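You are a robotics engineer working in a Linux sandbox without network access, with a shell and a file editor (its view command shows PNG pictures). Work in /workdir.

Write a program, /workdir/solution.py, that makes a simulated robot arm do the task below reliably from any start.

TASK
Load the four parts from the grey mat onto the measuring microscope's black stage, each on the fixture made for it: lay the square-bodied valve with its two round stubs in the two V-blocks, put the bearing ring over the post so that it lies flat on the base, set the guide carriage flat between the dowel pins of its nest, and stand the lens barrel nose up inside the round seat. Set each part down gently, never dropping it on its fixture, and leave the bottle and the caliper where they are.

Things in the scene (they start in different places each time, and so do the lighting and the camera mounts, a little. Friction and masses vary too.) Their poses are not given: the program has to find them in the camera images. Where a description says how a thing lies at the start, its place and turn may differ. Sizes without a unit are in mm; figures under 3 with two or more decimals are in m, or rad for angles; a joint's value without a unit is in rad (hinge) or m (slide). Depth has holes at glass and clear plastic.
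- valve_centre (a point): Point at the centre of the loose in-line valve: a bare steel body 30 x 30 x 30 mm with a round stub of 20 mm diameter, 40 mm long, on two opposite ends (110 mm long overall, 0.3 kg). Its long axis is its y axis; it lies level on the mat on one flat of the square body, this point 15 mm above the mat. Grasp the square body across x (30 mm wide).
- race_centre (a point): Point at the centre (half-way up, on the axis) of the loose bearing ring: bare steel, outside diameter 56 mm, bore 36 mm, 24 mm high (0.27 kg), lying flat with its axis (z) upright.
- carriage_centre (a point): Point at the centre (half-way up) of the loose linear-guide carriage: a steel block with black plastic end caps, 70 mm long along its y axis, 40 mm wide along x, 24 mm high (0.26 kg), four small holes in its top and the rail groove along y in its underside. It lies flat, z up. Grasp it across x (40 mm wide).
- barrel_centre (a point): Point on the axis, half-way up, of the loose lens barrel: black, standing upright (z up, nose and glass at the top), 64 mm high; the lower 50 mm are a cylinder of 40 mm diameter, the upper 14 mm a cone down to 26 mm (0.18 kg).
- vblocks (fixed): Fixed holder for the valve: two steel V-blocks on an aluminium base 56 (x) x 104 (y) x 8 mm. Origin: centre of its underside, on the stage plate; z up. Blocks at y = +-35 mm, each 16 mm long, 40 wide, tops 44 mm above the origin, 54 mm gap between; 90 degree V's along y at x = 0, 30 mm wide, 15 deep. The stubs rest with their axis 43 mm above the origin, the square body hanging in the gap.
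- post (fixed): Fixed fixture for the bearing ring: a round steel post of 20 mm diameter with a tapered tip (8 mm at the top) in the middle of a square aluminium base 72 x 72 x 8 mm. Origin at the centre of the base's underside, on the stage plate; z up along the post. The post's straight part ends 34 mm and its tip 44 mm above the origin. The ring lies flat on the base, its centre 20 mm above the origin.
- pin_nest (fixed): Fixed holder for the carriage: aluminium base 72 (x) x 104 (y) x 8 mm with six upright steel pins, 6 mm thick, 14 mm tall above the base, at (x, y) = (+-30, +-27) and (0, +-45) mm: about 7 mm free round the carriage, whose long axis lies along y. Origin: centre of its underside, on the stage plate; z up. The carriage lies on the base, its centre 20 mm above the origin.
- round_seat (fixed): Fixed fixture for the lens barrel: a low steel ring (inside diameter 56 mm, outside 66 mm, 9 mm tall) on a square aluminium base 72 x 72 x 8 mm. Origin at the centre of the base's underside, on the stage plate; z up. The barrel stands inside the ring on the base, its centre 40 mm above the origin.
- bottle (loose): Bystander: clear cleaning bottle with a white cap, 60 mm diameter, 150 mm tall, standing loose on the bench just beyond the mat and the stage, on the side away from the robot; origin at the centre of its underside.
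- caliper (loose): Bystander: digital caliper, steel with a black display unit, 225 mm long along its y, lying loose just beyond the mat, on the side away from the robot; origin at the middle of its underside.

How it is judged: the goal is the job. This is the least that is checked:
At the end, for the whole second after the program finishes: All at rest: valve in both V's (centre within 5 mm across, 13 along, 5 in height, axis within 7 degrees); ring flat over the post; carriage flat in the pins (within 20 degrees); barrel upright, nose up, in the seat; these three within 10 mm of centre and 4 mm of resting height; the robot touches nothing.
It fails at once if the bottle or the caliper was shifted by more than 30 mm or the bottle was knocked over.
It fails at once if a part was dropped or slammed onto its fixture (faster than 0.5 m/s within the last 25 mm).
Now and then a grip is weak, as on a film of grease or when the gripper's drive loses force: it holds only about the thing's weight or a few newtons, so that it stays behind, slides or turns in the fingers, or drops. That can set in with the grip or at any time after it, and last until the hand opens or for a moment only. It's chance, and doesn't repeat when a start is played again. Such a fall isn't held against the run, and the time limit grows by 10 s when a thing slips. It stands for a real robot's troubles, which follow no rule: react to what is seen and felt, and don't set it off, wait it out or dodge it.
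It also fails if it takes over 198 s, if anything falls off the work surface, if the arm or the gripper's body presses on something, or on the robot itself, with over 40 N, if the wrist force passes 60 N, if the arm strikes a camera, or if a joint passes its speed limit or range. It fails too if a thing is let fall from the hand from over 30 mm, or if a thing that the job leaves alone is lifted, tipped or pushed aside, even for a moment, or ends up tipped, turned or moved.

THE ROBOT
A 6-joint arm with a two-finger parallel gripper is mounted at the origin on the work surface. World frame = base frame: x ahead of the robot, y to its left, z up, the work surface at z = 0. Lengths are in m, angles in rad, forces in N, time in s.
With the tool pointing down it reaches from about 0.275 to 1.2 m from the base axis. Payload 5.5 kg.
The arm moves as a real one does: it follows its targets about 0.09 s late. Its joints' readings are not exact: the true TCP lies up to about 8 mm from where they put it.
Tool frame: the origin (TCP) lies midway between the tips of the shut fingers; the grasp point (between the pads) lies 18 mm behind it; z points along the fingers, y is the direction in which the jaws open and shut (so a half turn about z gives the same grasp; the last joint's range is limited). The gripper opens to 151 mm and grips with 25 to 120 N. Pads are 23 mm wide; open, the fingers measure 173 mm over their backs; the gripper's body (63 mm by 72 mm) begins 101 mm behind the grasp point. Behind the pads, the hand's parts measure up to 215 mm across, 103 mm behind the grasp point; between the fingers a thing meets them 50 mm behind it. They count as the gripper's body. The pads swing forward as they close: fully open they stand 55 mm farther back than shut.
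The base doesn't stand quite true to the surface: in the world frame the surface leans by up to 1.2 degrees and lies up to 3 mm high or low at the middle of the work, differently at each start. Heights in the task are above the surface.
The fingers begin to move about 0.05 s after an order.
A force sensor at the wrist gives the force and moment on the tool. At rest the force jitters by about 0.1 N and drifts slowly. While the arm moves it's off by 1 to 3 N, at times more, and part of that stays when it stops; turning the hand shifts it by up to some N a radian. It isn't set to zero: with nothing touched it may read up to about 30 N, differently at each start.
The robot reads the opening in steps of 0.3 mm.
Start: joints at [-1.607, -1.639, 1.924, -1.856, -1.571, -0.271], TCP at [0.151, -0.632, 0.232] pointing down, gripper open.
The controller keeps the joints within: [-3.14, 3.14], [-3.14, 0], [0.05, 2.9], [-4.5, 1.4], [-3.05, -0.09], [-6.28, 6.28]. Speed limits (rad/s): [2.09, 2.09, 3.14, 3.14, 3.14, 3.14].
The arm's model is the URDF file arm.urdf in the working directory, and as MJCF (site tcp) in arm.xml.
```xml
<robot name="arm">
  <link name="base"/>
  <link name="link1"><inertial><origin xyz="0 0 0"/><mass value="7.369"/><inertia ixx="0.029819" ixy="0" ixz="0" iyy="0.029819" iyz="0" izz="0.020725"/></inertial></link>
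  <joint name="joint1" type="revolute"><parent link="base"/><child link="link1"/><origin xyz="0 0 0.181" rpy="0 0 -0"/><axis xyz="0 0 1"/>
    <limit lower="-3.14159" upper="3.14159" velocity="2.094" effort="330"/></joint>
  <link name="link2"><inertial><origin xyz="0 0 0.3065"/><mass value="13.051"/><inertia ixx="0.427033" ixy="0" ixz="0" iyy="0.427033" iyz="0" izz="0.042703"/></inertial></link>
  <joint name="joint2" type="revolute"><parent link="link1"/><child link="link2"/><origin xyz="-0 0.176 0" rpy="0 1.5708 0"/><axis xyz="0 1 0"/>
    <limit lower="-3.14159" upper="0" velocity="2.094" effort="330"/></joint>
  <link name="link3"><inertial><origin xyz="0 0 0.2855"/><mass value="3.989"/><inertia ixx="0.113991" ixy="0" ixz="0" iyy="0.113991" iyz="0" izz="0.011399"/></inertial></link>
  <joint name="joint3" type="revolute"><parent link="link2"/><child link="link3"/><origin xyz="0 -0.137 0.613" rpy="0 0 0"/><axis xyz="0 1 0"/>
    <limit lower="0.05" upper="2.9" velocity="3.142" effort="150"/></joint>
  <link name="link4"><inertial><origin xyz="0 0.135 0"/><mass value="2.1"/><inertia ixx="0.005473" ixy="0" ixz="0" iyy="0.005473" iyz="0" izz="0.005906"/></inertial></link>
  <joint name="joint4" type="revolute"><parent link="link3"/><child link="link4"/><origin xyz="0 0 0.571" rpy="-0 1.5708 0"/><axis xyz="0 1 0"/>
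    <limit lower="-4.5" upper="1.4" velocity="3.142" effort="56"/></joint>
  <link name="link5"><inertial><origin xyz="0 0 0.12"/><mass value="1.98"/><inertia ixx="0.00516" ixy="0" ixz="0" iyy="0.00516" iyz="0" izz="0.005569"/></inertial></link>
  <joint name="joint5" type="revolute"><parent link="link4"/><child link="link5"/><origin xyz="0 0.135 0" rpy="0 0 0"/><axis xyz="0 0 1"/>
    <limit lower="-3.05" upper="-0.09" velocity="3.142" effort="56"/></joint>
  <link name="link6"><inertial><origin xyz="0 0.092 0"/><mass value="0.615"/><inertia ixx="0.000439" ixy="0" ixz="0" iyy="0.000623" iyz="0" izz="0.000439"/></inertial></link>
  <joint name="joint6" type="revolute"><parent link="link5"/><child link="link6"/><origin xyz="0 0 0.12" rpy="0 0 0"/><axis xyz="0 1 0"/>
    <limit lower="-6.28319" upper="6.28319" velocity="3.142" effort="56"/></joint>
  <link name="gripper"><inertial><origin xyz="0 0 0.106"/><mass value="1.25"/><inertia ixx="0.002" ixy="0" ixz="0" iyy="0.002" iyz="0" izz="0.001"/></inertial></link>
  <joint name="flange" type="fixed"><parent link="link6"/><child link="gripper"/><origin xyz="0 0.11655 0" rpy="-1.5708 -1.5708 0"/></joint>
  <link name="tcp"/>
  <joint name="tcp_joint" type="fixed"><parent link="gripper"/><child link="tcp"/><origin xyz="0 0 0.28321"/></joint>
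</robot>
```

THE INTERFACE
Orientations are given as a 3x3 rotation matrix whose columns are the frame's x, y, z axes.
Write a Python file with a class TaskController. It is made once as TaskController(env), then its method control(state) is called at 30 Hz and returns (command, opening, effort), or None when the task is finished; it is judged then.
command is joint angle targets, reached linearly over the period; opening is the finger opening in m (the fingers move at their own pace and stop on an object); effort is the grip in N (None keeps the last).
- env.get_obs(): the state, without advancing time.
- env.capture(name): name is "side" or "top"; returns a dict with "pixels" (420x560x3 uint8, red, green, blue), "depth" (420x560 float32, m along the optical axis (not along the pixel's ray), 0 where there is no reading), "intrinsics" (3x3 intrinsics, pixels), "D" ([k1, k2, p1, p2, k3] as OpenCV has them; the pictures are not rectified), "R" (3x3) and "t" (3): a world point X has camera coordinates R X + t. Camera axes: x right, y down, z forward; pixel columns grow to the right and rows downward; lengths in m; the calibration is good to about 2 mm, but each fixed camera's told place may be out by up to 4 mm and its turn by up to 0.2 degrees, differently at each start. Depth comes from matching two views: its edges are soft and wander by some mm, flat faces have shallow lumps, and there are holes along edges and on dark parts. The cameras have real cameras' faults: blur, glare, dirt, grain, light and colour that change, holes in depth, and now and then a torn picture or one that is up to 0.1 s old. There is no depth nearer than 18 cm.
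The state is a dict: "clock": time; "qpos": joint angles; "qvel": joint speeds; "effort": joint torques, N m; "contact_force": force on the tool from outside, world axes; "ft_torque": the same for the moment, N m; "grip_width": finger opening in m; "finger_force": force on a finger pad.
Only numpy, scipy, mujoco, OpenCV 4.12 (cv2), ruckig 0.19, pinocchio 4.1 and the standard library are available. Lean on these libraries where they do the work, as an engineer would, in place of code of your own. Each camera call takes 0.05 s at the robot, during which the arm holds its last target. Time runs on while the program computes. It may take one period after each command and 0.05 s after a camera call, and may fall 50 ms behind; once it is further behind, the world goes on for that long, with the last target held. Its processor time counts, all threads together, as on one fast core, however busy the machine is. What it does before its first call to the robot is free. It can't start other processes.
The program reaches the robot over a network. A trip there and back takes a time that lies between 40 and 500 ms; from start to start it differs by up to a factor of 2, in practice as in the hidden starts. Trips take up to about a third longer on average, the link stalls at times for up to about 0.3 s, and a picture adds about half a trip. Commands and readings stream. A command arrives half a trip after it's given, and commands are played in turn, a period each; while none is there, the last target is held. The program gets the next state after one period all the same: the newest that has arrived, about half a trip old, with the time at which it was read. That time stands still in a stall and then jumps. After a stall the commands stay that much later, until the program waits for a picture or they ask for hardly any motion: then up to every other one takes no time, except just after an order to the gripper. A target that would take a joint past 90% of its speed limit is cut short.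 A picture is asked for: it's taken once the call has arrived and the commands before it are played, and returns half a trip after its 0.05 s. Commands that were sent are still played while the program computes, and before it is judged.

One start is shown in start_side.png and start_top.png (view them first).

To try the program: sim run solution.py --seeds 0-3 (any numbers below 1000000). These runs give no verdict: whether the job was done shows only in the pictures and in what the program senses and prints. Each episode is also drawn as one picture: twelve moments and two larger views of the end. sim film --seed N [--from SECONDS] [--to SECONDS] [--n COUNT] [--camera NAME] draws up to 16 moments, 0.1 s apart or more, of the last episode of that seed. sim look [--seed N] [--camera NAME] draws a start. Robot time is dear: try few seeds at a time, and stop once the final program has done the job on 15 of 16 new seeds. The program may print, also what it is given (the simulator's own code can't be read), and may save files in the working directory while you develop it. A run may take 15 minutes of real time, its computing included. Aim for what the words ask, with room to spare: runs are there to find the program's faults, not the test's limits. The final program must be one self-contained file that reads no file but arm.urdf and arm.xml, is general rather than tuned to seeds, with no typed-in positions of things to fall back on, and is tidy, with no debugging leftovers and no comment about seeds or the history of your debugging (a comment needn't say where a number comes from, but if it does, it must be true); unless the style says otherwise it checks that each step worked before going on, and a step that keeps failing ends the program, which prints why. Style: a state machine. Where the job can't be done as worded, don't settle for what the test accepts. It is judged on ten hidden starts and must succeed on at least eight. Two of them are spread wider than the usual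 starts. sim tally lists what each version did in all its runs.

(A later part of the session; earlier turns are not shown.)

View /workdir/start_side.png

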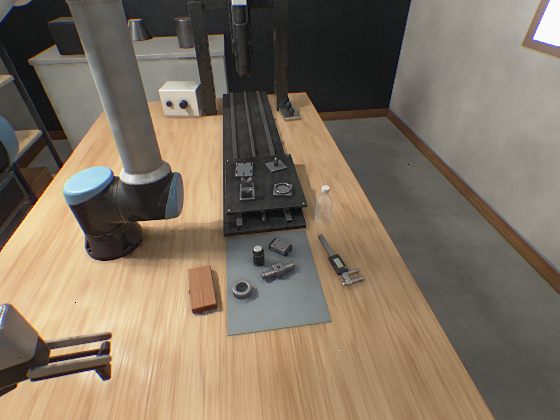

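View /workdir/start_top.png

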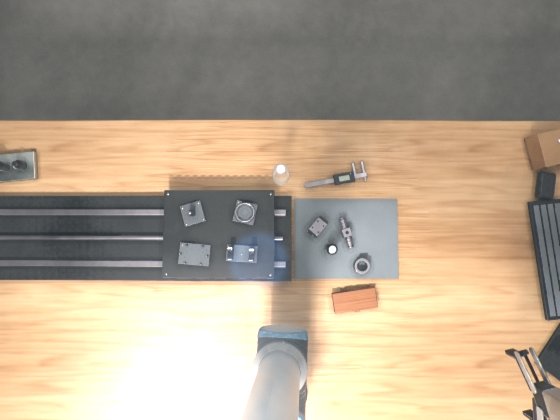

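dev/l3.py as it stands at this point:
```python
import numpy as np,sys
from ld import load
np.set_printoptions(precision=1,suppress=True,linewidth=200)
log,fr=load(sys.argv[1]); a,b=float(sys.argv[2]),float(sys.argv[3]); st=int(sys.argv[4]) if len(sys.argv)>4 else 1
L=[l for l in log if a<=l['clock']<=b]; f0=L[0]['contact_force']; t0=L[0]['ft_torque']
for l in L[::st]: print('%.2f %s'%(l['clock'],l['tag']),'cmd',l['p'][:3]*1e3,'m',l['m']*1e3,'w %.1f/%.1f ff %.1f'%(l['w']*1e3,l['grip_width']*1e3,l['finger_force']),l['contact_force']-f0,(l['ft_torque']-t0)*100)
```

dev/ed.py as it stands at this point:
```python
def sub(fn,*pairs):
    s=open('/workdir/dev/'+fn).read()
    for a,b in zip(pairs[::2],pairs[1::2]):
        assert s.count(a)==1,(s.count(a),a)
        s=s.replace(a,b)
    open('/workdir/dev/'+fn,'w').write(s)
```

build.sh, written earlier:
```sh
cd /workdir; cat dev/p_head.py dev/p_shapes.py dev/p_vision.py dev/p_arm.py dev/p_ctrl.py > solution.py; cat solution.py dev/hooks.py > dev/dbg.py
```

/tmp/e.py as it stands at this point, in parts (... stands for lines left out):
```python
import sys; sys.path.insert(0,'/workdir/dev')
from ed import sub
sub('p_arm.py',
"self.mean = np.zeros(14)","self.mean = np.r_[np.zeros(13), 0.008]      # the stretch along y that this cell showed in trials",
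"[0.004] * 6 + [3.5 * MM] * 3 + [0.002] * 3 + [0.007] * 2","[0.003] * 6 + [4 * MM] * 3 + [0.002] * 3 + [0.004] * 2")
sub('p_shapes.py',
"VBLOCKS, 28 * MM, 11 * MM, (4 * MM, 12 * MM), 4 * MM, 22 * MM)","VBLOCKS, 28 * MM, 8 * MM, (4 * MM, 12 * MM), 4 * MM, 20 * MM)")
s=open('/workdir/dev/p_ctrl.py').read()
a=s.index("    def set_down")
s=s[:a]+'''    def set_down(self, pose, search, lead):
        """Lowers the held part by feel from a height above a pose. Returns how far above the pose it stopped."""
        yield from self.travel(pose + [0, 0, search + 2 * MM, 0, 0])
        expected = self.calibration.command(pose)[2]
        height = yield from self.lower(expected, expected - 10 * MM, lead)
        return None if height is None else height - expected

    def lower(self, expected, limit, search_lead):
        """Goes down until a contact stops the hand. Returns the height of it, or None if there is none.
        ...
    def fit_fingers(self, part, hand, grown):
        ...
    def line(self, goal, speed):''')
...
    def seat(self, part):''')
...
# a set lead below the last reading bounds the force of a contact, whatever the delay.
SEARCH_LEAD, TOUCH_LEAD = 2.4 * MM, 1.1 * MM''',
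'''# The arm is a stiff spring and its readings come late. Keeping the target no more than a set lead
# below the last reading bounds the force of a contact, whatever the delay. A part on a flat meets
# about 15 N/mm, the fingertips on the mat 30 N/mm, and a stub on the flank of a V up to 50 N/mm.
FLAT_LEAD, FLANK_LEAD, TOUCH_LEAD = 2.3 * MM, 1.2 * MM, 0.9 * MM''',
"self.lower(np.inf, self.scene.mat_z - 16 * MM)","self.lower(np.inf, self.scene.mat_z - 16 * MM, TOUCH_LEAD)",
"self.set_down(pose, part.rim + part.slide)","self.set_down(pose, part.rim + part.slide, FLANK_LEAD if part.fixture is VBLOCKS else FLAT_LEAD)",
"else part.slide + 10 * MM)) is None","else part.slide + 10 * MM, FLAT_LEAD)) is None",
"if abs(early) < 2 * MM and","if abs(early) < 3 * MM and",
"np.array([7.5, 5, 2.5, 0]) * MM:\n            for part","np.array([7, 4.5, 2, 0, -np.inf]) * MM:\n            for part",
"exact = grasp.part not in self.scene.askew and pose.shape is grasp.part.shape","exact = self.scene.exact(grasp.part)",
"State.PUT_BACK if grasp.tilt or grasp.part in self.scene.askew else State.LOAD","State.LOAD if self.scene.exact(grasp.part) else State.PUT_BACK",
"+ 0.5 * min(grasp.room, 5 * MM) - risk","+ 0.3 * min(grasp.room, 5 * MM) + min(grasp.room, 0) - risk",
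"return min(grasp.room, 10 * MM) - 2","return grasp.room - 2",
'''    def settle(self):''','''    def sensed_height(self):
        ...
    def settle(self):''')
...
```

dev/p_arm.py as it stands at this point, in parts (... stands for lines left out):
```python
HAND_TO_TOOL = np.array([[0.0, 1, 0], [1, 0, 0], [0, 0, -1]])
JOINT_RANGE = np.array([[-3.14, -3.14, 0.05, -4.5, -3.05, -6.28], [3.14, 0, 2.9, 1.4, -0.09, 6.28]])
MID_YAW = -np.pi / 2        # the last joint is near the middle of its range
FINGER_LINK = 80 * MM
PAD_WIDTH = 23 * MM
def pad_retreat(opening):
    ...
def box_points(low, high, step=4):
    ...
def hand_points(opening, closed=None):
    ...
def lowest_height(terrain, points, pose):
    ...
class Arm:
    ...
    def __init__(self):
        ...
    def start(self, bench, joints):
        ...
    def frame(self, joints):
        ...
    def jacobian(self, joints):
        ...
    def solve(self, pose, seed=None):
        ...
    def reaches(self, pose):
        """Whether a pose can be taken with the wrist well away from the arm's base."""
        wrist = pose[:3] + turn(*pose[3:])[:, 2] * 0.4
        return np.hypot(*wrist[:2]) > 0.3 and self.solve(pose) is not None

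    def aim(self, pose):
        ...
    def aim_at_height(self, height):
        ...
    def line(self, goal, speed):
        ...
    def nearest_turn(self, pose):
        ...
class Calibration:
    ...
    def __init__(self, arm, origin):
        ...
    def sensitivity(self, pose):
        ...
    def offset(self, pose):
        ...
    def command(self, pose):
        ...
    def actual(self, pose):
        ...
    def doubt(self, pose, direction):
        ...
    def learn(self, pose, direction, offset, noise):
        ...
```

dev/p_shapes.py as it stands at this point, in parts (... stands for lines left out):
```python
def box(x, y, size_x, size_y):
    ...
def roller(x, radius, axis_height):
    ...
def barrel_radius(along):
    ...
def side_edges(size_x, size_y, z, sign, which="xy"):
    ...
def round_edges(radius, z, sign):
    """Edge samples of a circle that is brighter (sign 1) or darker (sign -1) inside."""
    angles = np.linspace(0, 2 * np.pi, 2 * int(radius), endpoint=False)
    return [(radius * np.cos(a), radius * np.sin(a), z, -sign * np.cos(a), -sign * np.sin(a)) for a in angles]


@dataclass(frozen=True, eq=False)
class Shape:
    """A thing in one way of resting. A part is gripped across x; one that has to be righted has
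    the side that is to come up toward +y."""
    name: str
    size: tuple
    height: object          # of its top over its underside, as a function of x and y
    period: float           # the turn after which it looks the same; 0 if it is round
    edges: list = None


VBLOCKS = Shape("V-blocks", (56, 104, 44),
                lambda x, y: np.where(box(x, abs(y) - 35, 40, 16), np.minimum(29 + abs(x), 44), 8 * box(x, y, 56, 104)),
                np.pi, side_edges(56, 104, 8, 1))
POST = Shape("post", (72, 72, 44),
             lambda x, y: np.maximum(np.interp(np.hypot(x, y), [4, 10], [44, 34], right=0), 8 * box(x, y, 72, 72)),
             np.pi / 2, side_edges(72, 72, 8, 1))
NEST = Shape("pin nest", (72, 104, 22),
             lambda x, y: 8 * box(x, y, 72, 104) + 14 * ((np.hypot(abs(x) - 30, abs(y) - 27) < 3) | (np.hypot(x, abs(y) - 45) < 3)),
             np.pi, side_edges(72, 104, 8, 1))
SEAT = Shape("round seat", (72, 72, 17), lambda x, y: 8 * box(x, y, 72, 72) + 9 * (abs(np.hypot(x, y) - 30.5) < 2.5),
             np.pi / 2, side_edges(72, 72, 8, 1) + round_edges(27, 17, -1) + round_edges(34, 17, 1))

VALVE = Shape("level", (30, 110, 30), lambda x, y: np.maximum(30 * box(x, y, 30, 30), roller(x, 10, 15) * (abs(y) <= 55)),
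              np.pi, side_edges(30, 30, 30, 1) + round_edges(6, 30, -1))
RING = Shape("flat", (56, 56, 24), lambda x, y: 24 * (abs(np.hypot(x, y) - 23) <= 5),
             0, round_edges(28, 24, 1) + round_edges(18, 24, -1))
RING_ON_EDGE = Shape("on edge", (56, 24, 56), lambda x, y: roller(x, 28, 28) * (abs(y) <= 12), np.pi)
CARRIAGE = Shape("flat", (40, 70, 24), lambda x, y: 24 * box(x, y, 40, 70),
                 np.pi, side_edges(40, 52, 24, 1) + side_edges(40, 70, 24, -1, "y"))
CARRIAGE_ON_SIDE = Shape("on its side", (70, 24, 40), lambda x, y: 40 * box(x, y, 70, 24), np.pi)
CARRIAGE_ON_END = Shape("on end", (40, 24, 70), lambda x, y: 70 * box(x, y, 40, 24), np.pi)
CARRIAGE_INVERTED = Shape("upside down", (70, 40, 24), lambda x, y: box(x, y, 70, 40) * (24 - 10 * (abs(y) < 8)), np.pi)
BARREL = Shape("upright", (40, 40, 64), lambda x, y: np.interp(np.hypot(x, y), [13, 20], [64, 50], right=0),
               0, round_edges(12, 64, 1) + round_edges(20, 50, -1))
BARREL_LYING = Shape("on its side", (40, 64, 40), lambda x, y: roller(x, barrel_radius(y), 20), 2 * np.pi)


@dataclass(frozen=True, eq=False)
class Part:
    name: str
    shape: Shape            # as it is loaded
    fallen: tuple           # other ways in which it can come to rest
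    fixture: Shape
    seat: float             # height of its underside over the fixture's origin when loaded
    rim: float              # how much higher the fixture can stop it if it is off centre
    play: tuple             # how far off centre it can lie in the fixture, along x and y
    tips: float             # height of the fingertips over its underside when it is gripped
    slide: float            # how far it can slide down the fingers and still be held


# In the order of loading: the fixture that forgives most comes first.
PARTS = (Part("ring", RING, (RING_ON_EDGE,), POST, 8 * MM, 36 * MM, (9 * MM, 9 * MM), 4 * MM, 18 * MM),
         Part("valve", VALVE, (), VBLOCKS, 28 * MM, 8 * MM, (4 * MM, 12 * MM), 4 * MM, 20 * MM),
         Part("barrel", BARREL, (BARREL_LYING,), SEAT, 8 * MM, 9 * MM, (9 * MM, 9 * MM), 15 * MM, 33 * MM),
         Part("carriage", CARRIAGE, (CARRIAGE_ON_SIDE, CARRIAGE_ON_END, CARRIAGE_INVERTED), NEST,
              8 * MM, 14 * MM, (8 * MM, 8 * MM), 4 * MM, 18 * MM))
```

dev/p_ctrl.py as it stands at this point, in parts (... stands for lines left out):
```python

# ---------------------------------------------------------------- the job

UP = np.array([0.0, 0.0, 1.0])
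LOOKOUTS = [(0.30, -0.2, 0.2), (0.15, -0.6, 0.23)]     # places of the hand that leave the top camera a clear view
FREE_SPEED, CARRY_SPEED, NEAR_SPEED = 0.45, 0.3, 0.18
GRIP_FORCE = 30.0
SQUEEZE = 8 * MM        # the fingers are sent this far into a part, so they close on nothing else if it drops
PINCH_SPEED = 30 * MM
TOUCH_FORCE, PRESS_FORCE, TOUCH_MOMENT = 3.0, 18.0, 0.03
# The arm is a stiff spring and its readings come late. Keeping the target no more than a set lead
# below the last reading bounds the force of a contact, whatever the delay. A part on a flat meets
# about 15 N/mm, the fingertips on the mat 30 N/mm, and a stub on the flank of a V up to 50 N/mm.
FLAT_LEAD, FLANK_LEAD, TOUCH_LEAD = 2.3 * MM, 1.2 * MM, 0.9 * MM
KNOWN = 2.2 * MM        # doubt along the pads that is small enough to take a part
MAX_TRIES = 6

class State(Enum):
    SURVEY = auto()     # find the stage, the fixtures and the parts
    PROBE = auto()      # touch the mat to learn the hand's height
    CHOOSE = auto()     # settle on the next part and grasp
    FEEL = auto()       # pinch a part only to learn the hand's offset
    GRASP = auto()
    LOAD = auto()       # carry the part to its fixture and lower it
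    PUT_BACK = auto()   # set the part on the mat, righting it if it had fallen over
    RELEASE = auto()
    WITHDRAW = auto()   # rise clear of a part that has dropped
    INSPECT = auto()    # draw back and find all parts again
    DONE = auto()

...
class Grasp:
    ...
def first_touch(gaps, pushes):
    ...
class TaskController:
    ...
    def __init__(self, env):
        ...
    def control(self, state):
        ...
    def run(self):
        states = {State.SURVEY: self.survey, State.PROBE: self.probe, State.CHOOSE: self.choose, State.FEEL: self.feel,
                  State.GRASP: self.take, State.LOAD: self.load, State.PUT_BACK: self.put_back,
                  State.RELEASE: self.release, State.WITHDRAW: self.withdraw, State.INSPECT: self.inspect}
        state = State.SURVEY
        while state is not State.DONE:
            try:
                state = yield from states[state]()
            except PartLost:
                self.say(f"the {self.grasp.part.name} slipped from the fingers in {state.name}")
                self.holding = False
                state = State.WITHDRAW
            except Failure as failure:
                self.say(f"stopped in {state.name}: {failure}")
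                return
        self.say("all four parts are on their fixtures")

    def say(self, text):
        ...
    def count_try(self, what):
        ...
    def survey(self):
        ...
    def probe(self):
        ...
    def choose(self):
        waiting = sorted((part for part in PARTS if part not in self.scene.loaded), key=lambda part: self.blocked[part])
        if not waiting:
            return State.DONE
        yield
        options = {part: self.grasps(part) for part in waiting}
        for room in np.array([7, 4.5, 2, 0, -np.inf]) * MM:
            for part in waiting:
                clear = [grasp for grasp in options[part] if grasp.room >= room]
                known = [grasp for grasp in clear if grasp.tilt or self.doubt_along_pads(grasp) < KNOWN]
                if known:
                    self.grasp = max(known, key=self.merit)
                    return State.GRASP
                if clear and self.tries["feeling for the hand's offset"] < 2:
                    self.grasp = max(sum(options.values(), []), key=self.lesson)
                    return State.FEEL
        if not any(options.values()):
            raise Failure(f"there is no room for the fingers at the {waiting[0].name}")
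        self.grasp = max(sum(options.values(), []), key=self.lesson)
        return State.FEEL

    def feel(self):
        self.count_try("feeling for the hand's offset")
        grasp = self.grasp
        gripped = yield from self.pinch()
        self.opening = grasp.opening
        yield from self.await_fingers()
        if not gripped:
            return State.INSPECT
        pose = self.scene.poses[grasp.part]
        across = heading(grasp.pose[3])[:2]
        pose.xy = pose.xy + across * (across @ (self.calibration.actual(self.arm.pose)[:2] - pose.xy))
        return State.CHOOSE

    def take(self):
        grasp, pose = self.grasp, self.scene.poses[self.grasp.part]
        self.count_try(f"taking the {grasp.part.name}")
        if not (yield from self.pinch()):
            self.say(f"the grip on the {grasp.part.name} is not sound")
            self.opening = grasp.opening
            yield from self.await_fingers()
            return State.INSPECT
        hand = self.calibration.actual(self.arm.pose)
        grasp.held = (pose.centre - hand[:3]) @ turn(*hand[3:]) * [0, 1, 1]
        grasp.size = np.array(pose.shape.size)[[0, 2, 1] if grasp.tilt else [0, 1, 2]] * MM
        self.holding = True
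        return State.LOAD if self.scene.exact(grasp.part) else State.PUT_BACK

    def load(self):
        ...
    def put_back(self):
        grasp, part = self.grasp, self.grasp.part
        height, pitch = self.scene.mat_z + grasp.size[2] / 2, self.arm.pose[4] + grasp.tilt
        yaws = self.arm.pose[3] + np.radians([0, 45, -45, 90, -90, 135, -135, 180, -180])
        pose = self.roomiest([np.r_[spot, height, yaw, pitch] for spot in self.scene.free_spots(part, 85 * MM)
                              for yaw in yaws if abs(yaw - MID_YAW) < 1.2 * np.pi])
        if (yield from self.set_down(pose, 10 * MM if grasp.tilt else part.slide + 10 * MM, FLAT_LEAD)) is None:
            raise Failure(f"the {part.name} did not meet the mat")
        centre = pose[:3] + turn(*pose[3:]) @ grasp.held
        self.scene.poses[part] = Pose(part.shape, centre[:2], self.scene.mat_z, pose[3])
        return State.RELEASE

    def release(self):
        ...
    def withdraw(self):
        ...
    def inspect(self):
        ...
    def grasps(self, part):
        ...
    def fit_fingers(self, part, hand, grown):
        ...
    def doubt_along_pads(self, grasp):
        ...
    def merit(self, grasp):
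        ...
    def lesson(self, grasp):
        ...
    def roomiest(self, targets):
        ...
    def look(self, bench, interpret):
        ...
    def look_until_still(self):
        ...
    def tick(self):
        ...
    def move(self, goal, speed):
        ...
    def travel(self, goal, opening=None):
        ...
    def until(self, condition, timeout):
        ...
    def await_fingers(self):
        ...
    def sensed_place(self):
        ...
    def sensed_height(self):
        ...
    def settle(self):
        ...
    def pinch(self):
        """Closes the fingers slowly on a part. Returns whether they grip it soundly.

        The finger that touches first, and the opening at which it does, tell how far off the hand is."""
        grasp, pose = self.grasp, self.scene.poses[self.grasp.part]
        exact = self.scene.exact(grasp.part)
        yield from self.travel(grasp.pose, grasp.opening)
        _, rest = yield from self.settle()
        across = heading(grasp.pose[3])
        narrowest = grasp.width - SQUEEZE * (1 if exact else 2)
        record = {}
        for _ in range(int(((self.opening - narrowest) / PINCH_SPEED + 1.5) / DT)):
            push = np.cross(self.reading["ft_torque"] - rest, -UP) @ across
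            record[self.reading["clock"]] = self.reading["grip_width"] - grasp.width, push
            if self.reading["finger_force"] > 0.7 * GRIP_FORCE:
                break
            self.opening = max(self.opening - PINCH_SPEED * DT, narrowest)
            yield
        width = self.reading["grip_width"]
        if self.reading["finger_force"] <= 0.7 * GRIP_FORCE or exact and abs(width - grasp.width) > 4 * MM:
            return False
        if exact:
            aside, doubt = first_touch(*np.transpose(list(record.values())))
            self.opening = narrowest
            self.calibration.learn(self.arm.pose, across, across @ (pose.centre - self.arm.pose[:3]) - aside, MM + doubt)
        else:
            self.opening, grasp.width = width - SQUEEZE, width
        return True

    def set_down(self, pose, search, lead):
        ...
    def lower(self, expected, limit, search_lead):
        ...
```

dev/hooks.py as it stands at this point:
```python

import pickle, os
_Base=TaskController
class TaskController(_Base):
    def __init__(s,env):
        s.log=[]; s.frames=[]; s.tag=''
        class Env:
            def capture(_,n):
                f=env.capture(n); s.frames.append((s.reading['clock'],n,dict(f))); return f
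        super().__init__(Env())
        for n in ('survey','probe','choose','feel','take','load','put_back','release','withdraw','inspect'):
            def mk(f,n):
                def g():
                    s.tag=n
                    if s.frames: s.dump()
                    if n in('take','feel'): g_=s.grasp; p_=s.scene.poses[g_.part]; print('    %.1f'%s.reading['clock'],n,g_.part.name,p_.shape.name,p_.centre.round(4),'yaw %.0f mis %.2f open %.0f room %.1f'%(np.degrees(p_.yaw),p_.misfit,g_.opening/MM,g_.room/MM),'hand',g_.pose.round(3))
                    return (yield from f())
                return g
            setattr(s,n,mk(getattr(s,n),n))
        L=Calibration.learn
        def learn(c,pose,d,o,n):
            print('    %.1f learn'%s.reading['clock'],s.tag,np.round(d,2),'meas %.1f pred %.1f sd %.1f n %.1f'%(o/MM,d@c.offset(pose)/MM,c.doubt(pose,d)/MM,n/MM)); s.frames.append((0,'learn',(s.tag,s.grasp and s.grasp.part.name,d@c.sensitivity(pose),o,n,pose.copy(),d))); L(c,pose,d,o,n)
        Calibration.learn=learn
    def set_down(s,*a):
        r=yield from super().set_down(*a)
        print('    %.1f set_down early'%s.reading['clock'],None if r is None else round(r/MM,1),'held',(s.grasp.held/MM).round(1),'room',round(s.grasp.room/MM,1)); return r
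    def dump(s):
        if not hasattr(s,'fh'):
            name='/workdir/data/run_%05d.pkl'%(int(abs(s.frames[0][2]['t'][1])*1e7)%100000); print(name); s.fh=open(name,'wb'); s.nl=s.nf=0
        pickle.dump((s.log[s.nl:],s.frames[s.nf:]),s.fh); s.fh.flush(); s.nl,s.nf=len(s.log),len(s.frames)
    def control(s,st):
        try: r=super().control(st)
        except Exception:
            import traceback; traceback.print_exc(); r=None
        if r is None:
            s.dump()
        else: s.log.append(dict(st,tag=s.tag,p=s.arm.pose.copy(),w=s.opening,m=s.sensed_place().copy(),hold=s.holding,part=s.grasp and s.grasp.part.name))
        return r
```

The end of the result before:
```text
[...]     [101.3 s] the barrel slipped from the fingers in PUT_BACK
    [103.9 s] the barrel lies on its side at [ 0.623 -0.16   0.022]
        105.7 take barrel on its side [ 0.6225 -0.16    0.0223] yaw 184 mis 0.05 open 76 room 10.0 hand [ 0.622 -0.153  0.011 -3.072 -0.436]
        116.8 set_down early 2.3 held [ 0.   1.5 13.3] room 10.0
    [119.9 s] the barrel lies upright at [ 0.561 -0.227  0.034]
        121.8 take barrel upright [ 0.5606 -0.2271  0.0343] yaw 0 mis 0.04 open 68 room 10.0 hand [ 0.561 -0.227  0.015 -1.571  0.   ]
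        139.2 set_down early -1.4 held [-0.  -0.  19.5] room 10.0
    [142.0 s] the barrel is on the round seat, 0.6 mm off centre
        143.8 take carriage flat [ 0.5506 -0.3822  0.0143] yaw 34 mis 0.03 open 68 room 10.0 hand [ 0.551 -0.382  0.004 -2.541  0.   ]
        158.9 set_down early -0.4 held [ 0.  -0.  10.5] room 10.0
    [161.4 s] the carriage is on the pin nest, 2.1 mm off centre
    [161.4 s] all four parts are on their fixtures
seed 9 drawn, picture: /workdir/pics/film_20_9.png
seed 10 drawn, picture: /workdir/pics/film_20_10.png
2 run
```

```bash
cd /workdir; python3 dev/l3.py data/run_09066.pkl 31.2 33.7 3; echo; python3 dev/l3.py data/run_08166.pkl 43.8 45.7 3; echo;  python3 dev/l3.py data/run_08166.pkl 100.2 101.5 3; echo; python3 dev/l3.py data/run_09066.pkl 82.4 107.5 15 | cut -c1-100
```

View /workdir/pics/film_20_10.png

```text
31.21 take cmd [ 627.  -305.5   20.4] m [ 627.  -305.5   20.4] w 68.2/77.2 ff 0.0 [0. 0. 0.] [0. 0. 0.]
31.32 take cmd [ 627.  -305.5   20.4] m [ 627.  -305.5   20.4] w 65.2/76.4 ff 0.0 [-0.1  0.2  0. ] [0.9 0.3 0.1]
31.41 take cmd [ 627.  -305.5   20.4] m [ 627.  -305.4   20.4] w 62.2/73.6 ff 0.0 [-0.2  0.1  0.1] [ 0.1 -0.8  0.6]
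31.52 take cmd [ 627.  -305.5   20.4] m [ 627.  -305.5   20.5] w 59.2/70.3 ff 0.0 [-0.1  0.1  0.1] [ 0.7 -0.2  1. ]
31.61 take cmd [ 627.  -305.5   20.4] m [ 627.  -305.5   20.4] w 56.2/68.3 ff 0.0 [-0. -0.  0.] [ 0.3  0.  -0.2]
31.70 take cmd [ 627.  -305.5   20.4] m [ 627.  -305.5   20.4] w 53.2/65.5 ff 0.0 [-0.2  0.   0.1] [ 1.2 -0.3  0.7]
31.80 take cmd [ 627.  -305.5   20.4] m [ 627.  -305.5   20.5] w 50.2/62.5 ff 0.0 [-0. -0. -0.] [1.7 0.  1. ]
31.88 take cmd [ 627.  -305.5   20.4] m [ 627.  -305.5   20.4] w 47.2/60.5 ff 0.0 [-0.3  0.1  0.2] [1.4 0.4 0.5]
32.00 take cmd [ 627.  -305.5   20.4] m [ 627.  -305.5   20.4] w 44.2/56.7 ff 0.0 [-0.1 -0.   0.2] [ 0.8 -0.6  0.2]
32.09 take cmd [ 627.  -305.5   20.4] m [ 627.  -305.5   20.5] w 41.2/53.9 ff 0.0 [-0.2  0.  -0.2] [ 1.1 -0.3  0.2]
32.21 take cmd [ 627.  -305.5   20.4] m [ 626.9 -305.5   20.4] w 38.2/50.3 ff 0.0 [-0.3 -0.   0.1] [1.  0.  0.9]
32.30 take cmd [ 627.  -305.5   20.4] m [ 627.  -305.5   20.5] w 35.2/47.6 ff 0.0 [-0.1  0.1 -0.1] [0.6 0.2 0.8]
32.39 take cmd [ 627.  -305.5   20.4] m [ 626.9 -305.5   20.4] w 32.2/44.8 ff 0.0 [-0.1  0.2 -0.3] [ 1.  -0.3  0.4]
32.48 take cmd [ 627.  -305.5   20.4] m [ 626.9 -305.5   20.5] w 29.2/42.5 ff 0.0 [-0.2  0.2 -0. ] [ 1.1  0.8 -0.8]
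32.59 take cmd [ 627.  -305.5   20.4] m [ 627.  -305.5   20.5] w 26.2/39.2 ff 15.1 [-0.6  0.7  4.1] [-93.5  13.8  -7. ]
32.68 put_back cmd [ 627.  -305.5   21.7] m [ 627.1 -305.5   20.7] w 30.5/38.5 ff 30.2 [-0.5  0.4  2.5] [-60.5  15.6  -7.8]
32.82 put_back cmd [ 627.  -305.5   29.8] m [ 627.1 -305.5   20.6] w 30.5/38.5 ff 30.4 [-0.5  0.1  2. ] [-49.3   9.2  -2.2]
32.89 put_back cmd [ 627.  -305.5   43.8] m [ 627.1 -305.6   20.6] w 30.5/39.2 ff 13.4 [ 0.1 -0.4  0.7] [-28.2  -4.    9.4]
32.97 put_back cmd [ 627.  -305.5   56.8] m [ 627.  -305.5   20.5] w 30.5/39.2 ff 12.4 [ 0.5 -0.4  0.6] [-25.4  -4.    8.3]
33.11 put_back cmd [ 627.  -305.5   62.4] m [ 626.9 -305.5   20.7] w 30.5/39.2 ff 12.3 [-0.  -0.3 -1.6] [26.2 -2.1  3.5]
33.18 put_back cmd [ 627.  -305.5   62.8] m [ 626.7 -305.4   22.1] w 30.5/39.2 ff 12.3 [ 0.2 -0.4 -3.1] [45.5 -1.6  2.6]
33.31 put_back cmd [ 626.9 -305.4   62.8] m [ 626.6 -305.3   33.1] w 30.5/39.2 ff 10.6 [-0.1 -0.  -0.9] [31.7  1.2  1.4]
33.39 put_back cmd [ 626.3 -305.    62.9] m [ 626.8 -305.4   44.9] w 30.5/39.2 ff 7.4 [-0.2  0.6 -0.3] [14.2 -6.   7.2]
33.52 withdraw cmd [ 625.6 -304.5   62.9] m [ 627.3 -305.6   59.3] w 30.5/31.1 ff 0.0 [ 0.5 -1.2  1.9] [-31.2  -7.    6.4]
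33.58 withdraw cmd [ 625.6 -304.5   65.8] m [ 627.3 -305.6   62.3] w 30.5/30.4 ff 0.0 [0.  0.5 0.3] [-10.8  -0.2   0.3]
33.69 withdraw cmd [ 625.6 -304.5   76.9] m [ 627.  -305.5   62.9] w 30.5/30.4 ff 0.0 [ 0.1  0.1 -0. ] [ 2.7 -0.5  0.3]

43.83 take cmd [ 548.  -356.     8.7] m [ 548.  -355.9    8.6] w 87.8/98.4 ff 0.0 [0. 0. 0.] [0. 0. 0.]
43.94 take cmd [ 548.  -356.     8.7] m [ 548.  -356.     8.7] w 84.8/95.1 ff 0.0 [ 0.2  0.2 -0.3] [ 1.1 -0.3  0.9]
44.03 take cmd [ 548.  -356.     8.7] m [ 548.  -356.     8.7] w 81.8/92.1 ff 0.0 [ 0.1  0.2 -0.1] [-0.1 -1.   0.2]
44.14 take cmd [ 548.  -356.     8.7] m [ 548.  -356.     8.7] w 78.8/89.1 ff 0.0 [-0.1  0.1 -0.2] [ 1.1 -0.3  0.8]
44.24 take cmd [ 548.  -356.     8.7] m [ 548.  -356.     8.7] w 75.8/86.0 ff 0.0 [0.1 0.2 0. ] [ 1.2 -0.4  0.7]
44.34 take cmd [ 548.  -356.     8.7] m [ 548.  -356.     8.7] w 72.8/83.0 ff 0.0 [-0.1  0.2 -0. ] [ 0.9 -0.6  2. ]
44.44 take cmd [ 548.  -356.     8.7] m [ 548.  -356.     8.7] w 69.8/79.9 ff 0.0 [-0.1  0.1  0.1] [0.6 0.2 0.8]
44.52 take cmd [ 548.  -356.     8.7] m [ 548.  -356.     8.7] w 66.8/77.9 ff 0.0 [ 0.1  0.1 -0.3] [ 0.3 -0.4  1.2]
44.62 take cmd [ 548.  -356.     8.7] m [ 548.  -356.     8.7] w 63.8/74.4 ff 1.3 [ 0.8 -1.4  1. ] [-45.1 -54.2 -58.8]
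44.74 take cmd [ 548.  -356.     8.7] m [ 548.  -356.     8.7] w 60.8/71.1 ff 0.0 [ 0.7 -0.4  1. ] [  0.3 -20.9 -10.5]
44.84 put_back cmd [ 548.  -356.     8.7] m [ 548.2 -356.2    8.9] w 61.1/69.1 ff 31.8 [-0.1  0.5  4.8] [ 88.1 -73.7  18.1]
44.93 put_back cmd [ 548.  -356.    11.6] m [ 548.2 -356.2    9. ] w 61.1/69.1 ff 31.8 [-0.2  0.4  4.7] [ 88.1 -86.9   9.5]
45.02 put_back cmd [ 548.  -356.    21.1] m [ 548.2 -356.1    8.9] w 61.1/69.1 ff 31.8 [-0.2  0.4  4.6] [ 87.8 -86.6   9.5]
45.13 put_back cmd [ 548.  -356.    31.4] m [ 548.2 -356.2    9. ] w 61.1/69.1 ff 31.8 [-0.2  0.5  4.5] [ 86.1 -86.1   8.6]
45.19 put_back cmd [ 548.  -356.    35.8] m [ 548.2 -356.1    9. ] w 61.1/69.1 ff 32.5 [ 1.1 -0.4  1. ] [  9.8 -41.1 -21.7]
45.33 put_back cmd [ 548. -356.   36.] m [ 547.8 -355.5   13.3] w 61.1/68.8 ff 33.1 [-0.7  0.4 -3.4] [-36.   58.4   3.3]
45.43 put_back cmd [ 548.3 -355.8   36. ] m [ 547.9 -355.7   22.9] w 61.1/67.6 ff 32.8 [-0.2  0.7 -2.1] [-28.6  45.1   4.3]
45.54 withdraw cmd [ 548.6 -355.6   36.3] m [ 548.1 -356.1   32.6] w 61.1/61.0 ff 0.0 [ 0.1 -0.1  1.2] [  6.8 -15.7  -0.8]
45.62 withdraw cmd [ 548.6 -355.6   41.6] m [ 548.1 -356.2   35.5] w 61.1/61.0 ff 0.0 [0.2 0.3 0.6] [ 3.6 -9.2 -0.4]

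100.21 take cmd [ 618.1 -153.     8.6] m [ 618.1 -153.     8.6] w 39.6/50.3 ff 0.0 [0. 0. 0.] [0. 0. 0.]
100.31 take cmd [ 618.1 -153.     8.6] m [ 618.1 -153.     8.6] w 36.6/47.3 ff 0.0 [-0.   0.1 -0.1] [-0.5 -0.4  0.1]
100.41 take cmd [ 618.1 -153.     8.6] m [ 618.  -153.     8.6] w 33.6/44.3 ff 0.0 [ 0.2  0.2 -0.2] [-0.1 -0.7 -0.8]
100.51 take cmd [ 618.1 -153.     8.6] m [ 618.1 -153.     8.6] w 30.6/41.2 ff 0.0 [ 0.1 -0.  -0. ] [-0.2 -0.8  0.2]
100.61 put_back cmd [ 618.1 -153.     8.6] m [ 618.1 -153.     8.7] w 30.7/38.7 ff 23.0 [-1.3 -0.8  7.8] [96.4 46.  20.7]
100.71 put_back cmd [ 618.1 -153.    11.6] m [ 618.3 -153.1    8.8] w 30.7/38.5 ff 30.0 [-0.7  0.   4.4] [73.1 29.6 12.9]
100.82 put_back cmd [ 618.1 -153.    22.4] m [ 618.2 -153.1    8.8] w 30.7/38.5 ff 30.2 [-0.1 -0.1  3.5] [50.3 11.7  4.8]
100.92 put_back cmd [ 618.1 -153.    38.1] m [ 618.1 -153.     8.6] w 30.7/39.5 ff 7.8 [ 0.3 -0.2  0.6] [ 1.7 -7.  -3.1]
101.01 put_back cmd [ 618.1 -153.    51.2] m [ 618.  -152.9    8.9] w 30.7/39.5 ff 7.4 [ 0.1 -0.1 -1. ] [-15.3  -1.8  -0.7]
101.10 put_back cmd [ 618.1 -153.    56.2] m [ 617.8 -152.8   12.2] w 30.7/39.5 ff 6.9 [ 0.1 -0.1 -1.9] [-17.5  -1.1   0.2]
101.22 put_back cmd [ 618.1 -153.    56.5] m [ 617.7 -152.7   25.3] w 30.7/38.7 ff 2.5 [ 0.5 -1.3 -0.2] [3.6 2.2 0.6]
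101.32 withdraw cmd [ 618.  -153.    56.9] m [ 618.1 -153.    40.5] w 30.7/30.9 ff 0.0 [0.6 0.4 0.2] [ 5.   0.7 -0.4]
101.42 withdraw cmd [ 618.  -153.    62.2] m [ 618.4 -153.2   52.1] w 30.7/30.6 ff 0.0 [-0.1 -0.1  1.8] [11.   0.3 -0.3]

82.50 take cmd [ 292.5 -199.7  197.4] m [ 292.5 -199.7  197.5] w 57.5/70.6 ff 0.0 [0. 0. 0.] [0. 0. 
83.08 take cmd [ 429.3 -209.3   90. ] m [ 294.1 -200.   196.4] w 57.5/57.7 ff 0.0 [-2.3 -0.   0.5] [
83.57 take cmd [ 495.5 -214.    37.3] m [ 438.8 -210.6   83.2] w 57.5/57.4 ff 0.0 [ 0.5 -0.1 -0.7] [
84.11 take cmd [ 495.4 -213.9    2.7] m [ 495.7 -214.1   34.2] w 57.5/57.4 ff 0.0 [-1.1 -0.3  1. ] [
84.54 take cmd [ 495.4 -213.9    2.6] m [ 495.2 -213.7    2.8] w 57.5/57.4 ff 0.0 [-1.4  0.2 -0.5] [
85.10 take cmd [ 495.4 -213.9    2.6] m [ 495.5 -213.9    2.7] w 47.5/57.4 ff 0.0 [-0.9  0.  -0. ] [
85.59 take cmd [ 495.4 -213.9    2.6] m [ 495.4 -213.9    2.6] w 32.5/45.0 ff 0.0 [-1.  -0.  -0.1] [
86.10 take cmd [ 495.4 -213.9    2.6] m [ 495.4 -213.9    2.6] w 22.0/29.9 ff 5.4 [-1.6 -0.1  7.4] [
86.61 load cmd [ 495.4 -213.9   74.2] m [ 495.5 -214.1    3. ] w 22.0/28.8 ff 30.1 [-0.7 -0.2 -2.2] 
87.10 load cmd [ 495.5 -213.5  134.3] m [ 495.4 -213.9   88.2] w 22.0/28.8 ff 30.2 [-1.7  1.  -1.8] 
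87.57 load cmd [ 524.9 -111.9  134.2] m [ 495.5 -213.6  134.1] w 22.0/28.8 ff 30.2 [-1.1 -0.5 -2.7] 
88.10 load cmd [568.2  38.1 134.1] m [ 524.9 -111.4  134. ] w 22.0/28.8 ff 30.3 [-2.8 -0.6 -4.2] [ 4
88.61 load cmd [600.5 150.2 134.1] m [568.9  41.  134. ] w 22.0/28.8 ff 30.3 [-2.7  0.3 -2.8] [  7.1
89.08 load cmd [600.9 151.7 120.7] m [599.7 148.2 133.8] w 22.0/28.8 ff 30.3 [-1.3 -0.1 -3.1] [ 42.8
89.61 load cmd [600.9 151.7 120.1] m [600.5 151.7 120. ] w 22.0/28.8 ff 30.2 [-2.2 -1.4 -3.3] [  8.3
90.04 load cmd [600.9 151.7 118.9] m [600.7 151.7 119.8] w 22.0/28.8 ff 30.2 [-2.5 -1.1 -2.8] [  8.4
90.61 load cmd [600.9 151.7 117.7] m [600.6 151.7 118.6] w 22.0/28.8 ff 30.2 [-2.3 -1.2 -2.6] [  8.6
91.10 load cmd [600.9 151.7 116.5] m [600.6 151.7 117.4] w 22.0/28.8 ff 30.2 [-2.4 -1.4 -2.6] [  7.8
91.60 load cmd [600.9 151.7 115.2] m [600.6 151.7 116.1] w 22.0/28.8 ff 30.2 [-2.6 -1.1 -3.2] [  9.4
92.11 load cmd [600.9 151.7 113.9] m [600.6 151.7 114.8] w 22.0/28.8 ff 30.2 [-2.7 -1.4 -3. ] [  9. 
92.59 load cmd [600.9 151.7 112.7] m [600.7 151.8 113.6] w 22.0/28.8 ff 30.2 [-2.6 -1.4 -2.9] [  8.8
93.10 load cmd [600.9 151.7 111.4] m [600.7 151.7 112.3] w 22.0/28.8 ff 30.2 [-2.9 -1.3 -3. ] [  9. 
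93.60 load cmd [600.9 151.7 110.1] m [600.6 151.7 110.9] w 22.0/28.8 ff 30.2 [-2.9 -1.5 -3. ] [  8.5
94.09 load cmd [600.9 151.7 108.8] m [600.7 151.8 109.7] w 22.0/28.8 ff 30.2 [-2.7 -1.4 -3.1] [  9. 
94.60 load cmd [600.9 151.7 107.5] m [600.6 151.7 108.3] w 22.0/28.8 ff 30.2 [-2.8 -1.6 -3.1] [  8.3
95.11 load cmd [600.9 151.7 106.2] m [600.7 151.7 107.1] w 22.0/28.8 ff 30.2 [-2.5 -1.7 -2.9] [  8.5
95.58 load cmd [600.9 151.7 105. ] m [600.7 151.7 105.9] w 22.0/28.8 ff 30.2 [-2.4 -1.6 -2.7] [  8.4
96.10 load cmd [600.9 151.7 103.7] m [600.6 151.7 104.6] w 22.0/28.8 ff 30.2 [-2.6 -1.4 -2.8] [  7.9
96.59 load cmd [600.9 151.7 102.4] m [600.7 151.7 103.3] w 22.0/28.8 ff 30.2 [-2.5 -1.6 -3.2] [  9. 
97.10 load cmd [600.9 151.7 101. ] m [600.6 151.7 101.9] w 22.0/28.8 ff 30.2 [-2.5 -1.2 -2.7] [  8.2
97.61 load cmd [600.9 151.7  99.8] m [600.7 151.7 100.5] w 22.0/28.8 ff 30.2 [-2.2 -1.3 -2.8] [  7.8
98.11 load cmd [600.9 151.7  98.6] m [600.7 151.7  99.3] w 22.0/28.8 ff 30.2 [-2.2 -1.8 -2.9] [  8. 
98.60 load cmd [600.9 151.7  97.3] m [600.7 151.7  98.2] w 22.0/28.8 ff 30.2 [-2.4 -1.4 -2.5] [  8. 
99.06 load cmd [600.9 151.7  96. ] m [600.6 151.7  96.9] w 22.0/28.8 ff 30.2 [-2.5 -1.4 -3. ] [  7.7
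99.60 load cmd [600.9 151.7  94.7] m [600.7 151.7  95.5] w 22.0/28.8 ff 30.2 [-2.8 -1.4 -2.8] [  8.1
100.09 load cmd [600.9 151.7  93.3] m [600.6 151.7  94.2] w 22.0/28.8 ff 30.2 [-2.6 -1.6 -3. ] [  8.
100.61 load cmd [600.9 151.7  92.3] m [600.6 151.7  92.9] w 22.0/28.8 ff 30.2 [-2.8 -1.6 -3. ] [  8.
101.08 load cmd [600.9 151.7  91.4] m [600.6 151.7  92. ] w 22.0/28.8 ff 30.2 [-2.8 -1.5 -2.7] [  8.
101.58 load cmd [600.9 151.7  90.5] m [600.6 151.7  91.1] w 22.0/28.8 ff 30.2 [-2.6 -1.5 -2.9] [  9.
102.09 load cmd [600.9 151.7  89.7] m [600.9 151.8  90.3] w 22.0/28.8 ff 30.4 [-1.6 -1.1 -1.4] [ 29.
102.53 release cmd [600.9 151.7  90.3] m [601.1 151.8  89.8] w 44.8/28.8 ff 30.9 [-2.7 -1.   2.7] [ 
103.10 inspect cmd [600.9 151.7  91.5] m [600.9 151.7  90.2] w 44.8/44.8 ff 0.0 [-2.7 -1.2 -0.2] [  
103.57 inspect cmd [600.9 151.7 125.5] m [600.8 151.7  90.5] w 44.8/44.8 ff 0.0 [-2.8 -1.4 -1. ] [  
104.10 inspect cmd [501.5  38.6 148.7] m [600.7 151.2 125.8] w 44.8/44.8 ff 0.0 [-1.9 -0.7 -0.6] [ 2
104.61 inspect cmd [ 358.4 -124.2  182. ] m [496.1  31.5 150.3] w 44.8/44.8 ff 0.0 [-2.7 -1.3  0.2] 
105.11 inspect cmd [ 292.1 -199.8  197.4] m [ 354.  -130.1  183.3] w 44.8/44.8 ff 0.0 [-1.8 -1.9  0.
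```

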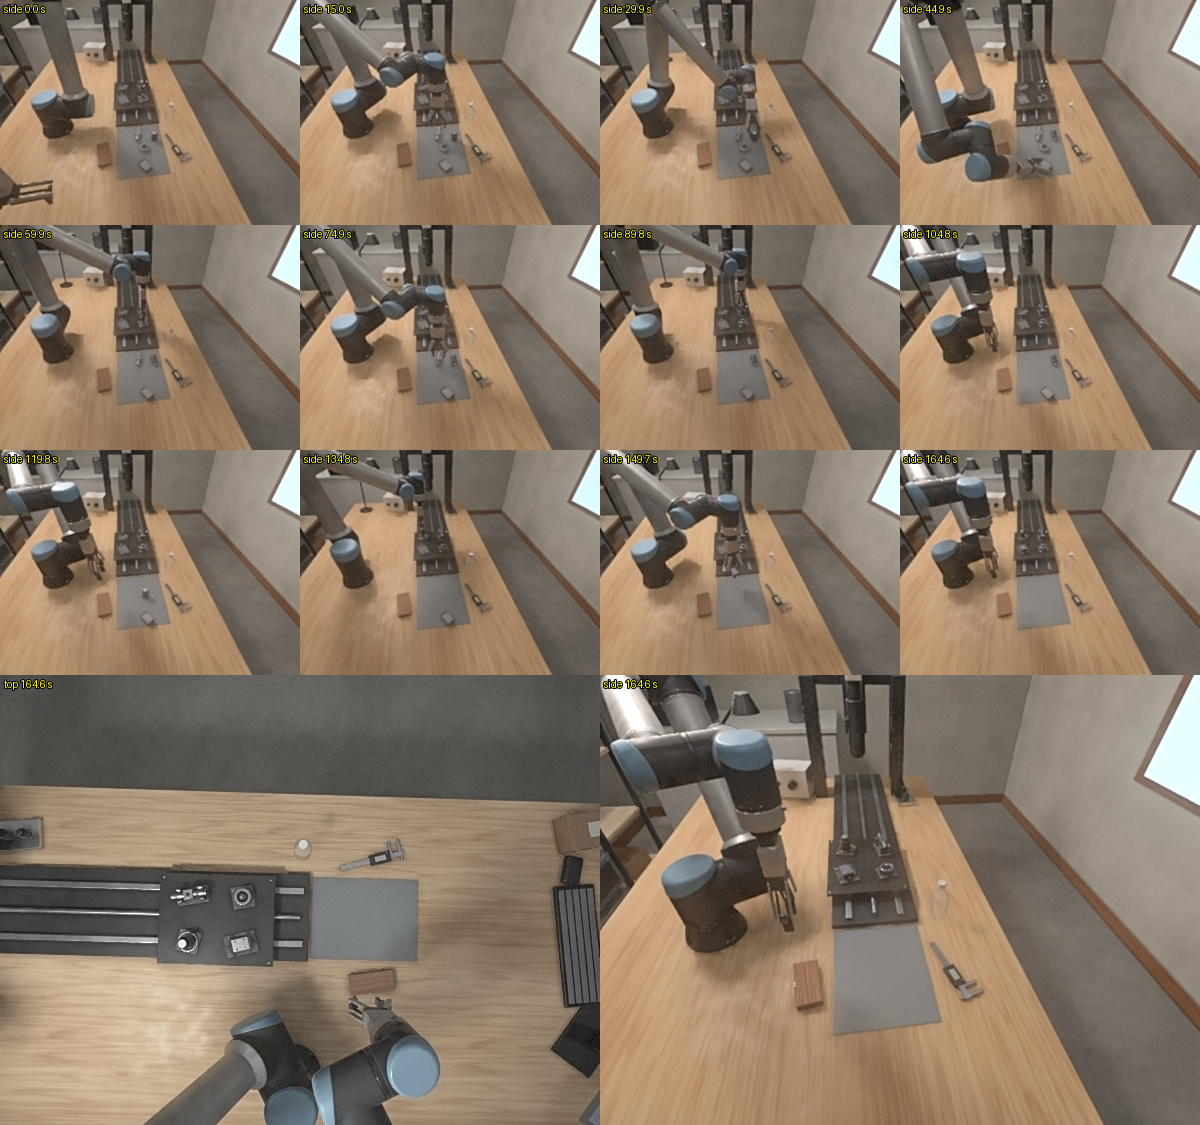

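```bash
cd /workdir; cat > /tmp/e.py <<'E'
import sys; sys.path.insert(0,'/workdir/dev')
from ed import sub
sub('p_arm.py','''        wrist = pose[:3] + turn(*pose[3:])[:, 2] * 0.4
        return np.hypot(*wrist[:2]) > 0.3 and self.solve(pose) is not None
''','''        joints = self.solve(pose)
        if joints is None:
            return False
        self.frame(joints)
        wrist = np.array([self.data.oMi[i].translation for i in (4, 5, 6)])
        return np.linalg.norm(wrist[:, :2], axis=1).min() > 0.24 and wrist[:, 2].min() > 0.15 and joints[2] < 2.7
''')
sub('p_shapes.py',"4 * MM, 20 * MM)","4 * MM, 22 * MM)")
sub('p_ctrl.py',"self.set_down(pose, part.rim + part.slide, FLANK","self.set_down(pose, max(part.rim, part.slide), FLANK",
"search + 2 * MM, 0, 0]","search + 3 * MM, 0, 0]",
"10 * MM if grasp.tilt else part.slide + 10 * MM, FLAT_LEAD","part.slide, FLAT_LEAD",
"    LOAD = auto() ","    LIFT = auto()       # raise the part a little and check the grip\n    LOAD = auto() ",
"State.GRASP: self.take, State.LOAD","State.GRASP: self.take, State.LIFT: self.lift, State.LOAD",
'''        return State.LOAD if self.scene.exact(grasp.part) else State.PUT_BACK
''','''        return State.LIFT

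    def lift(self):
        part, start = self.grasp.part, self.arm.pose
        yield from self.move(start + [0, 0, 6 * MM, 0, 0], NEAR_SPEED / 3)
        yield from self.until(lambda: self.sensed_height() > start[2] + 5 * MM, 2)
        if self.reading["finger_force"] > SOUND_GRIP:
            return State.LOAD if self.scene.exact(part) else State.PUT_BACK
        self.say(f"the grip on the {part.name} is weak")
        yield from self.lower(start[2], start[2] - MM, FLANK_LEAD)
        return State.RELEASE
''',
"GRIP_FORCE = 30.0\n","GRIP_FORCE, SOUND_GRIP = 30.0, 21.0\n",
'> 0.7 * GRIP_FORCE:','> SOUND_GRIP:','<= 0.7 * GRIP_FORCE','<= SOUND_GRIP')
sub('hooks.py',"'take','load'","'take','lift','load'")
E
python3 /tmp/e.py; sh dev/build.sh
cat > dev/stage2.py <<'E'
_B3=TaskController
class TaskController(_B3):
    """rolls barrel and carriage on through their resting poses, keeping the pictures"""
    def choose(s):
        if s.tries["feeling for the hand's offset"]<2:
            s.grasp=max(sum([s.grasps(p) for p in PARTS],[]),key=s.lesson); return State.FEEL
        yield
        if not hasattr(s,'todo'): s.todo=list(TODO); s.cur=None
        if s.cur and s.cur[0]!=s.n: s.todo.pop(0)
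        if not s.todo: return State.DONE
        name,shape,dyaws=s.todo[0]; s.cur=(s.n,); s.tries=Counter({"feeling for the hand's offset":2})
        part=[p for p in PARTS if p.name==name][0]; p=s.scene.poses[part]; best=None
        for k in dyaws:
            y=p.yaw+k
            if shape is CARRIAGE_ON_SIDE and np.cos(y-s.last)<0: y+=np.pi
            s.scene.poses[part]=replace(p,shape=shape,yaw=y)
            for g in s.grasps(part):
                if best is None or g.room>best[0].room: best=g,s.scene.poses[part]
        s.grasp,s.scene.poses[part]=best
        return State.GRASP
    n=0
    def put_back(s):
        r=yield from super().put_back(); s.n+=1; s.last=s.arm.pose[3]+np.pi*(s.grasp.tilt<0)+np.pi; return r
    def look(s,b,f):
        r=super().look(b,f); s.env.capture('side'); return r
B_=replace(BARREL,period=2*np.pi); CE=replace(CARRIAGE); R_=replace(RING,period=np.pi); A=np.arange(0,6.28,.5)
TODO=[('barrel',B_,A),('carriage',CARRIAGE_INVERTED,(np.pi/2,-np.pi/2)),('ring',R_,A),('carriage',CARRIAGE_ON_SIDE,(0,)),('barrel',BARREL_LYING,(np.pi,))]
E
cat dev/dbg.py dev/stage2.py > dev/dbg2.py; sim run dev/dbg2.py --seeds 11-12 | grep -v learn
```

```text
seed 11: ran (133.01 s, 4.51 s of it while the program computed)
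  peaks (forces smoothed over 0.04 s; joint_speed as a share of its limit): {'wrist_N': 32.96, 'joint_speed': 0.7}
  printed:
    /workdir/data/run_27273.pkl
        15.1 feel valve level [ 0.5596 -0.198   0.0172] yaw 16 mis 0.06 open 72 room 10.0 hand [ 0.56  -0.198  0.005 -2.866  0.   ]
        21.0 feel ring flat [ 0.626  -0.2896  0.0142] yaw 0 mis 0.12 open 99 room 8.9 hand [ 6.260e-01 -2.900e-01  1.000e-03 -1.309e+00  0.000e+00]
        27.0 take barrel upright [ 0.4381 -0.2345  0.0342] yaw 0 mis 0.10 open 77 room 10.0 hand [ 0.438 -0.242  0.023  0.    -0.785]
        44.2 set_down early 1.0 held [-0.  -2.9 13.7] room 10.0
    [ 47.0 s] the barrel lies on its side at [ 0.455 -0.203  0.022]
        50.8 take carriage upside down [ 0.533  -0.2874  0.0142] yaw -54 mis 0.03 open 109 room 10.0 hand [ 0.524 -0.294  0.011 -0.942 -0.785]
        64.4 set_down early 2.8 held [-0.   5.6 10.7] room 10.0
    [ 66.9 s] the carriage lies on its side at [ 0.503 -0.318  0.022]
        71.2 take ring flat [ 0.6265 -0.29    0.0142] yaw 0 mis 0.08 open 93 room 10.0 hand [ 0.627 -0.303  0.013  0.    -0.785]
        84.5 set_down early 3.0 held [-0.   8.5 10.6] room 10.0
    [ 87.2 s] the ring lies on edge at [ 0.62 -0.33  0.03]
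        91.5 take carriage on its side [ 0.5025 -0.3175  0.0222] yaw 126 mis 0.05 open 109 room 10.0 hand [ 0.505 -0.315  0.011 -0.942  0.785]
        105.0 set_down early 4.1 held [-0.   5.7 10.7] room 10.0
    [107.5 s] the carriage lies flat at [ 0.504 -0.309  0.014]
        109.6 take barrel on its side [ 0.455  -0.2025  0.0222] yaw 364 mis 0.02 open 77 room 10.0 hand [ 0.456 -0.214  0.015 -3.072  0.785]
        126.8 set_down early -1.7 held [ 0.  -2.8 13.7] room 10.0
    [129.5 s] the barrel lies upright but askew at [ 0.453 -0.207  0.039]
    [131.4 s] all four parts are on their fixtures
seed 12: stopped at 103.00 s: the program stopped with an error, or used up its computing time (103.0 s, 5.72 s of it while the program computed)
  peaks (forces smoothed over 0.04 s; joint_speed as a share of its limit): {'wrist_N': 38.28, 'joint_speed': 0.7}
  printed:
    Traceback (most recent call last):
      File "/workdir/dev/dbg2.py", line 1094, in control
        try: r=super().control(st)
               ~~~~~~~~~~~~~~~^^^^
      File "/workdir/dev/dbg2.py", line 682, in control
        next(self.steps)
        ~~~~^^^^^^^^^^^^
      File "/workdir/dev/dbg2.py", line 694, in run
        state = yield from states[state]()
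                ^^^^^^^^^^^^^^^^^^^^^^^^^^
      File "/workdir/dev/dbg2.py", line 1077, in g
        if s.frames: s.dump()
                     ~~~~~~^^
      File "/workdir/dev/dbg2.py", line 1092, in dump
        pickle.dump((s.log[s.nl:],s.frames[s.nf:]),s.fh); s.fh.flush(); s.nl,s.nf=len(s.log),len(s.frames)
        ~~~~~~~~~~~^^^^^^^^^^^^^^^^^^^^^^^^^^^^^^^^^^^^^
    OSError: [Errno 27] File too large
    Traceback (most recent call last):
      File "/workdir/dev/dbg2.py", line 1098, in control
        s.dump()
        ~~~~~~^^
      File "/workdir/dev/dbg2.py", line 1092, in dump
        pickle.dump((s.log[s.nl:],s.frames[s.nf:]),s.fh); s.fh.flush(); s.nl,s.nf=len(s.log),len(s.frames)
        ~~~~~~~~~~~^^^^^^^^^^^^^^^^^^^^^^^^^^^^^^^^^^^^^
    OSError: [Errno 27] File too large
    /workdir/data/run_18395.pkl
        11.9 feel valve level [ 0.5749 -0.2303  0.0175] yaw 107 mis 0.06 open 63 room 5.0 hand [ 0.575 -0.23   0.005 -4.411  0.   ]
        17.3 feel carriage flat [ 0.5822 -0.3513  0.0145] yaw 156 mis 0.08 open 78 room 10.0 hand [ 0.582 -0.351  0.004 -3.559  0.   ]
        22.7 take barrel upright [ 0.5727 -0.127   0.0345] yaw 0 mis 0.06 open 79 room 10.0 hand [ 0.573 -0.135  0.023 -3.142  0.785]
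        39.3 set_down early 6.9 held [ 0.   2.8 13.7] room 10.0
    [ 42.1 s] the barrel lies on its side at [ 0.508 -0.155  0.023]
        44.1 take carriage upside down [ 0.5834 -0.3512  0.0145] yaw 247 mis 0.04 open 109 room 10.0 hand [ 0.573 -0.347  0.011 -1.979 -0.785]
        58.5 set_down early 1.8 held [ 0.   5.7 10.7] room 10.0
    [ 61.0 s] the carriage lies on its side at [ 0.563 -0.335  0.023]
        69.4 take ring flat [ 0.4491 -0.3206  0.0145] yaw 0 mis 0.07 open 95 room 10.0 hand [ 0.449 -0.334  0.013  0.    -0.785]
    [ 75.6 s] the ring slipped from the fingers in PUT_BACK
    [ 78.3 s] the ring lies flat at [ 0.466 -0.319  0.015]
        80.7 take ring flat [ 0.4663 -0.3185  0.0145] yaw 29 mis 0.10 open 96 room 10.0 hand [ 0.47  -0.326  0.009  0.5   -0.436]
        93.0 set_down early 4.5 held [-0.   4.9  8.6] room 10.0
    [ 95.8 s] the ring lies on edge at [ 0.453 -0.305  0.031]
seed 11 drawn, picture: /workdir/pics/film_22_11.png
seed 12 drawn, picture: /workdir/pics/film_22_12.png
2 run
```

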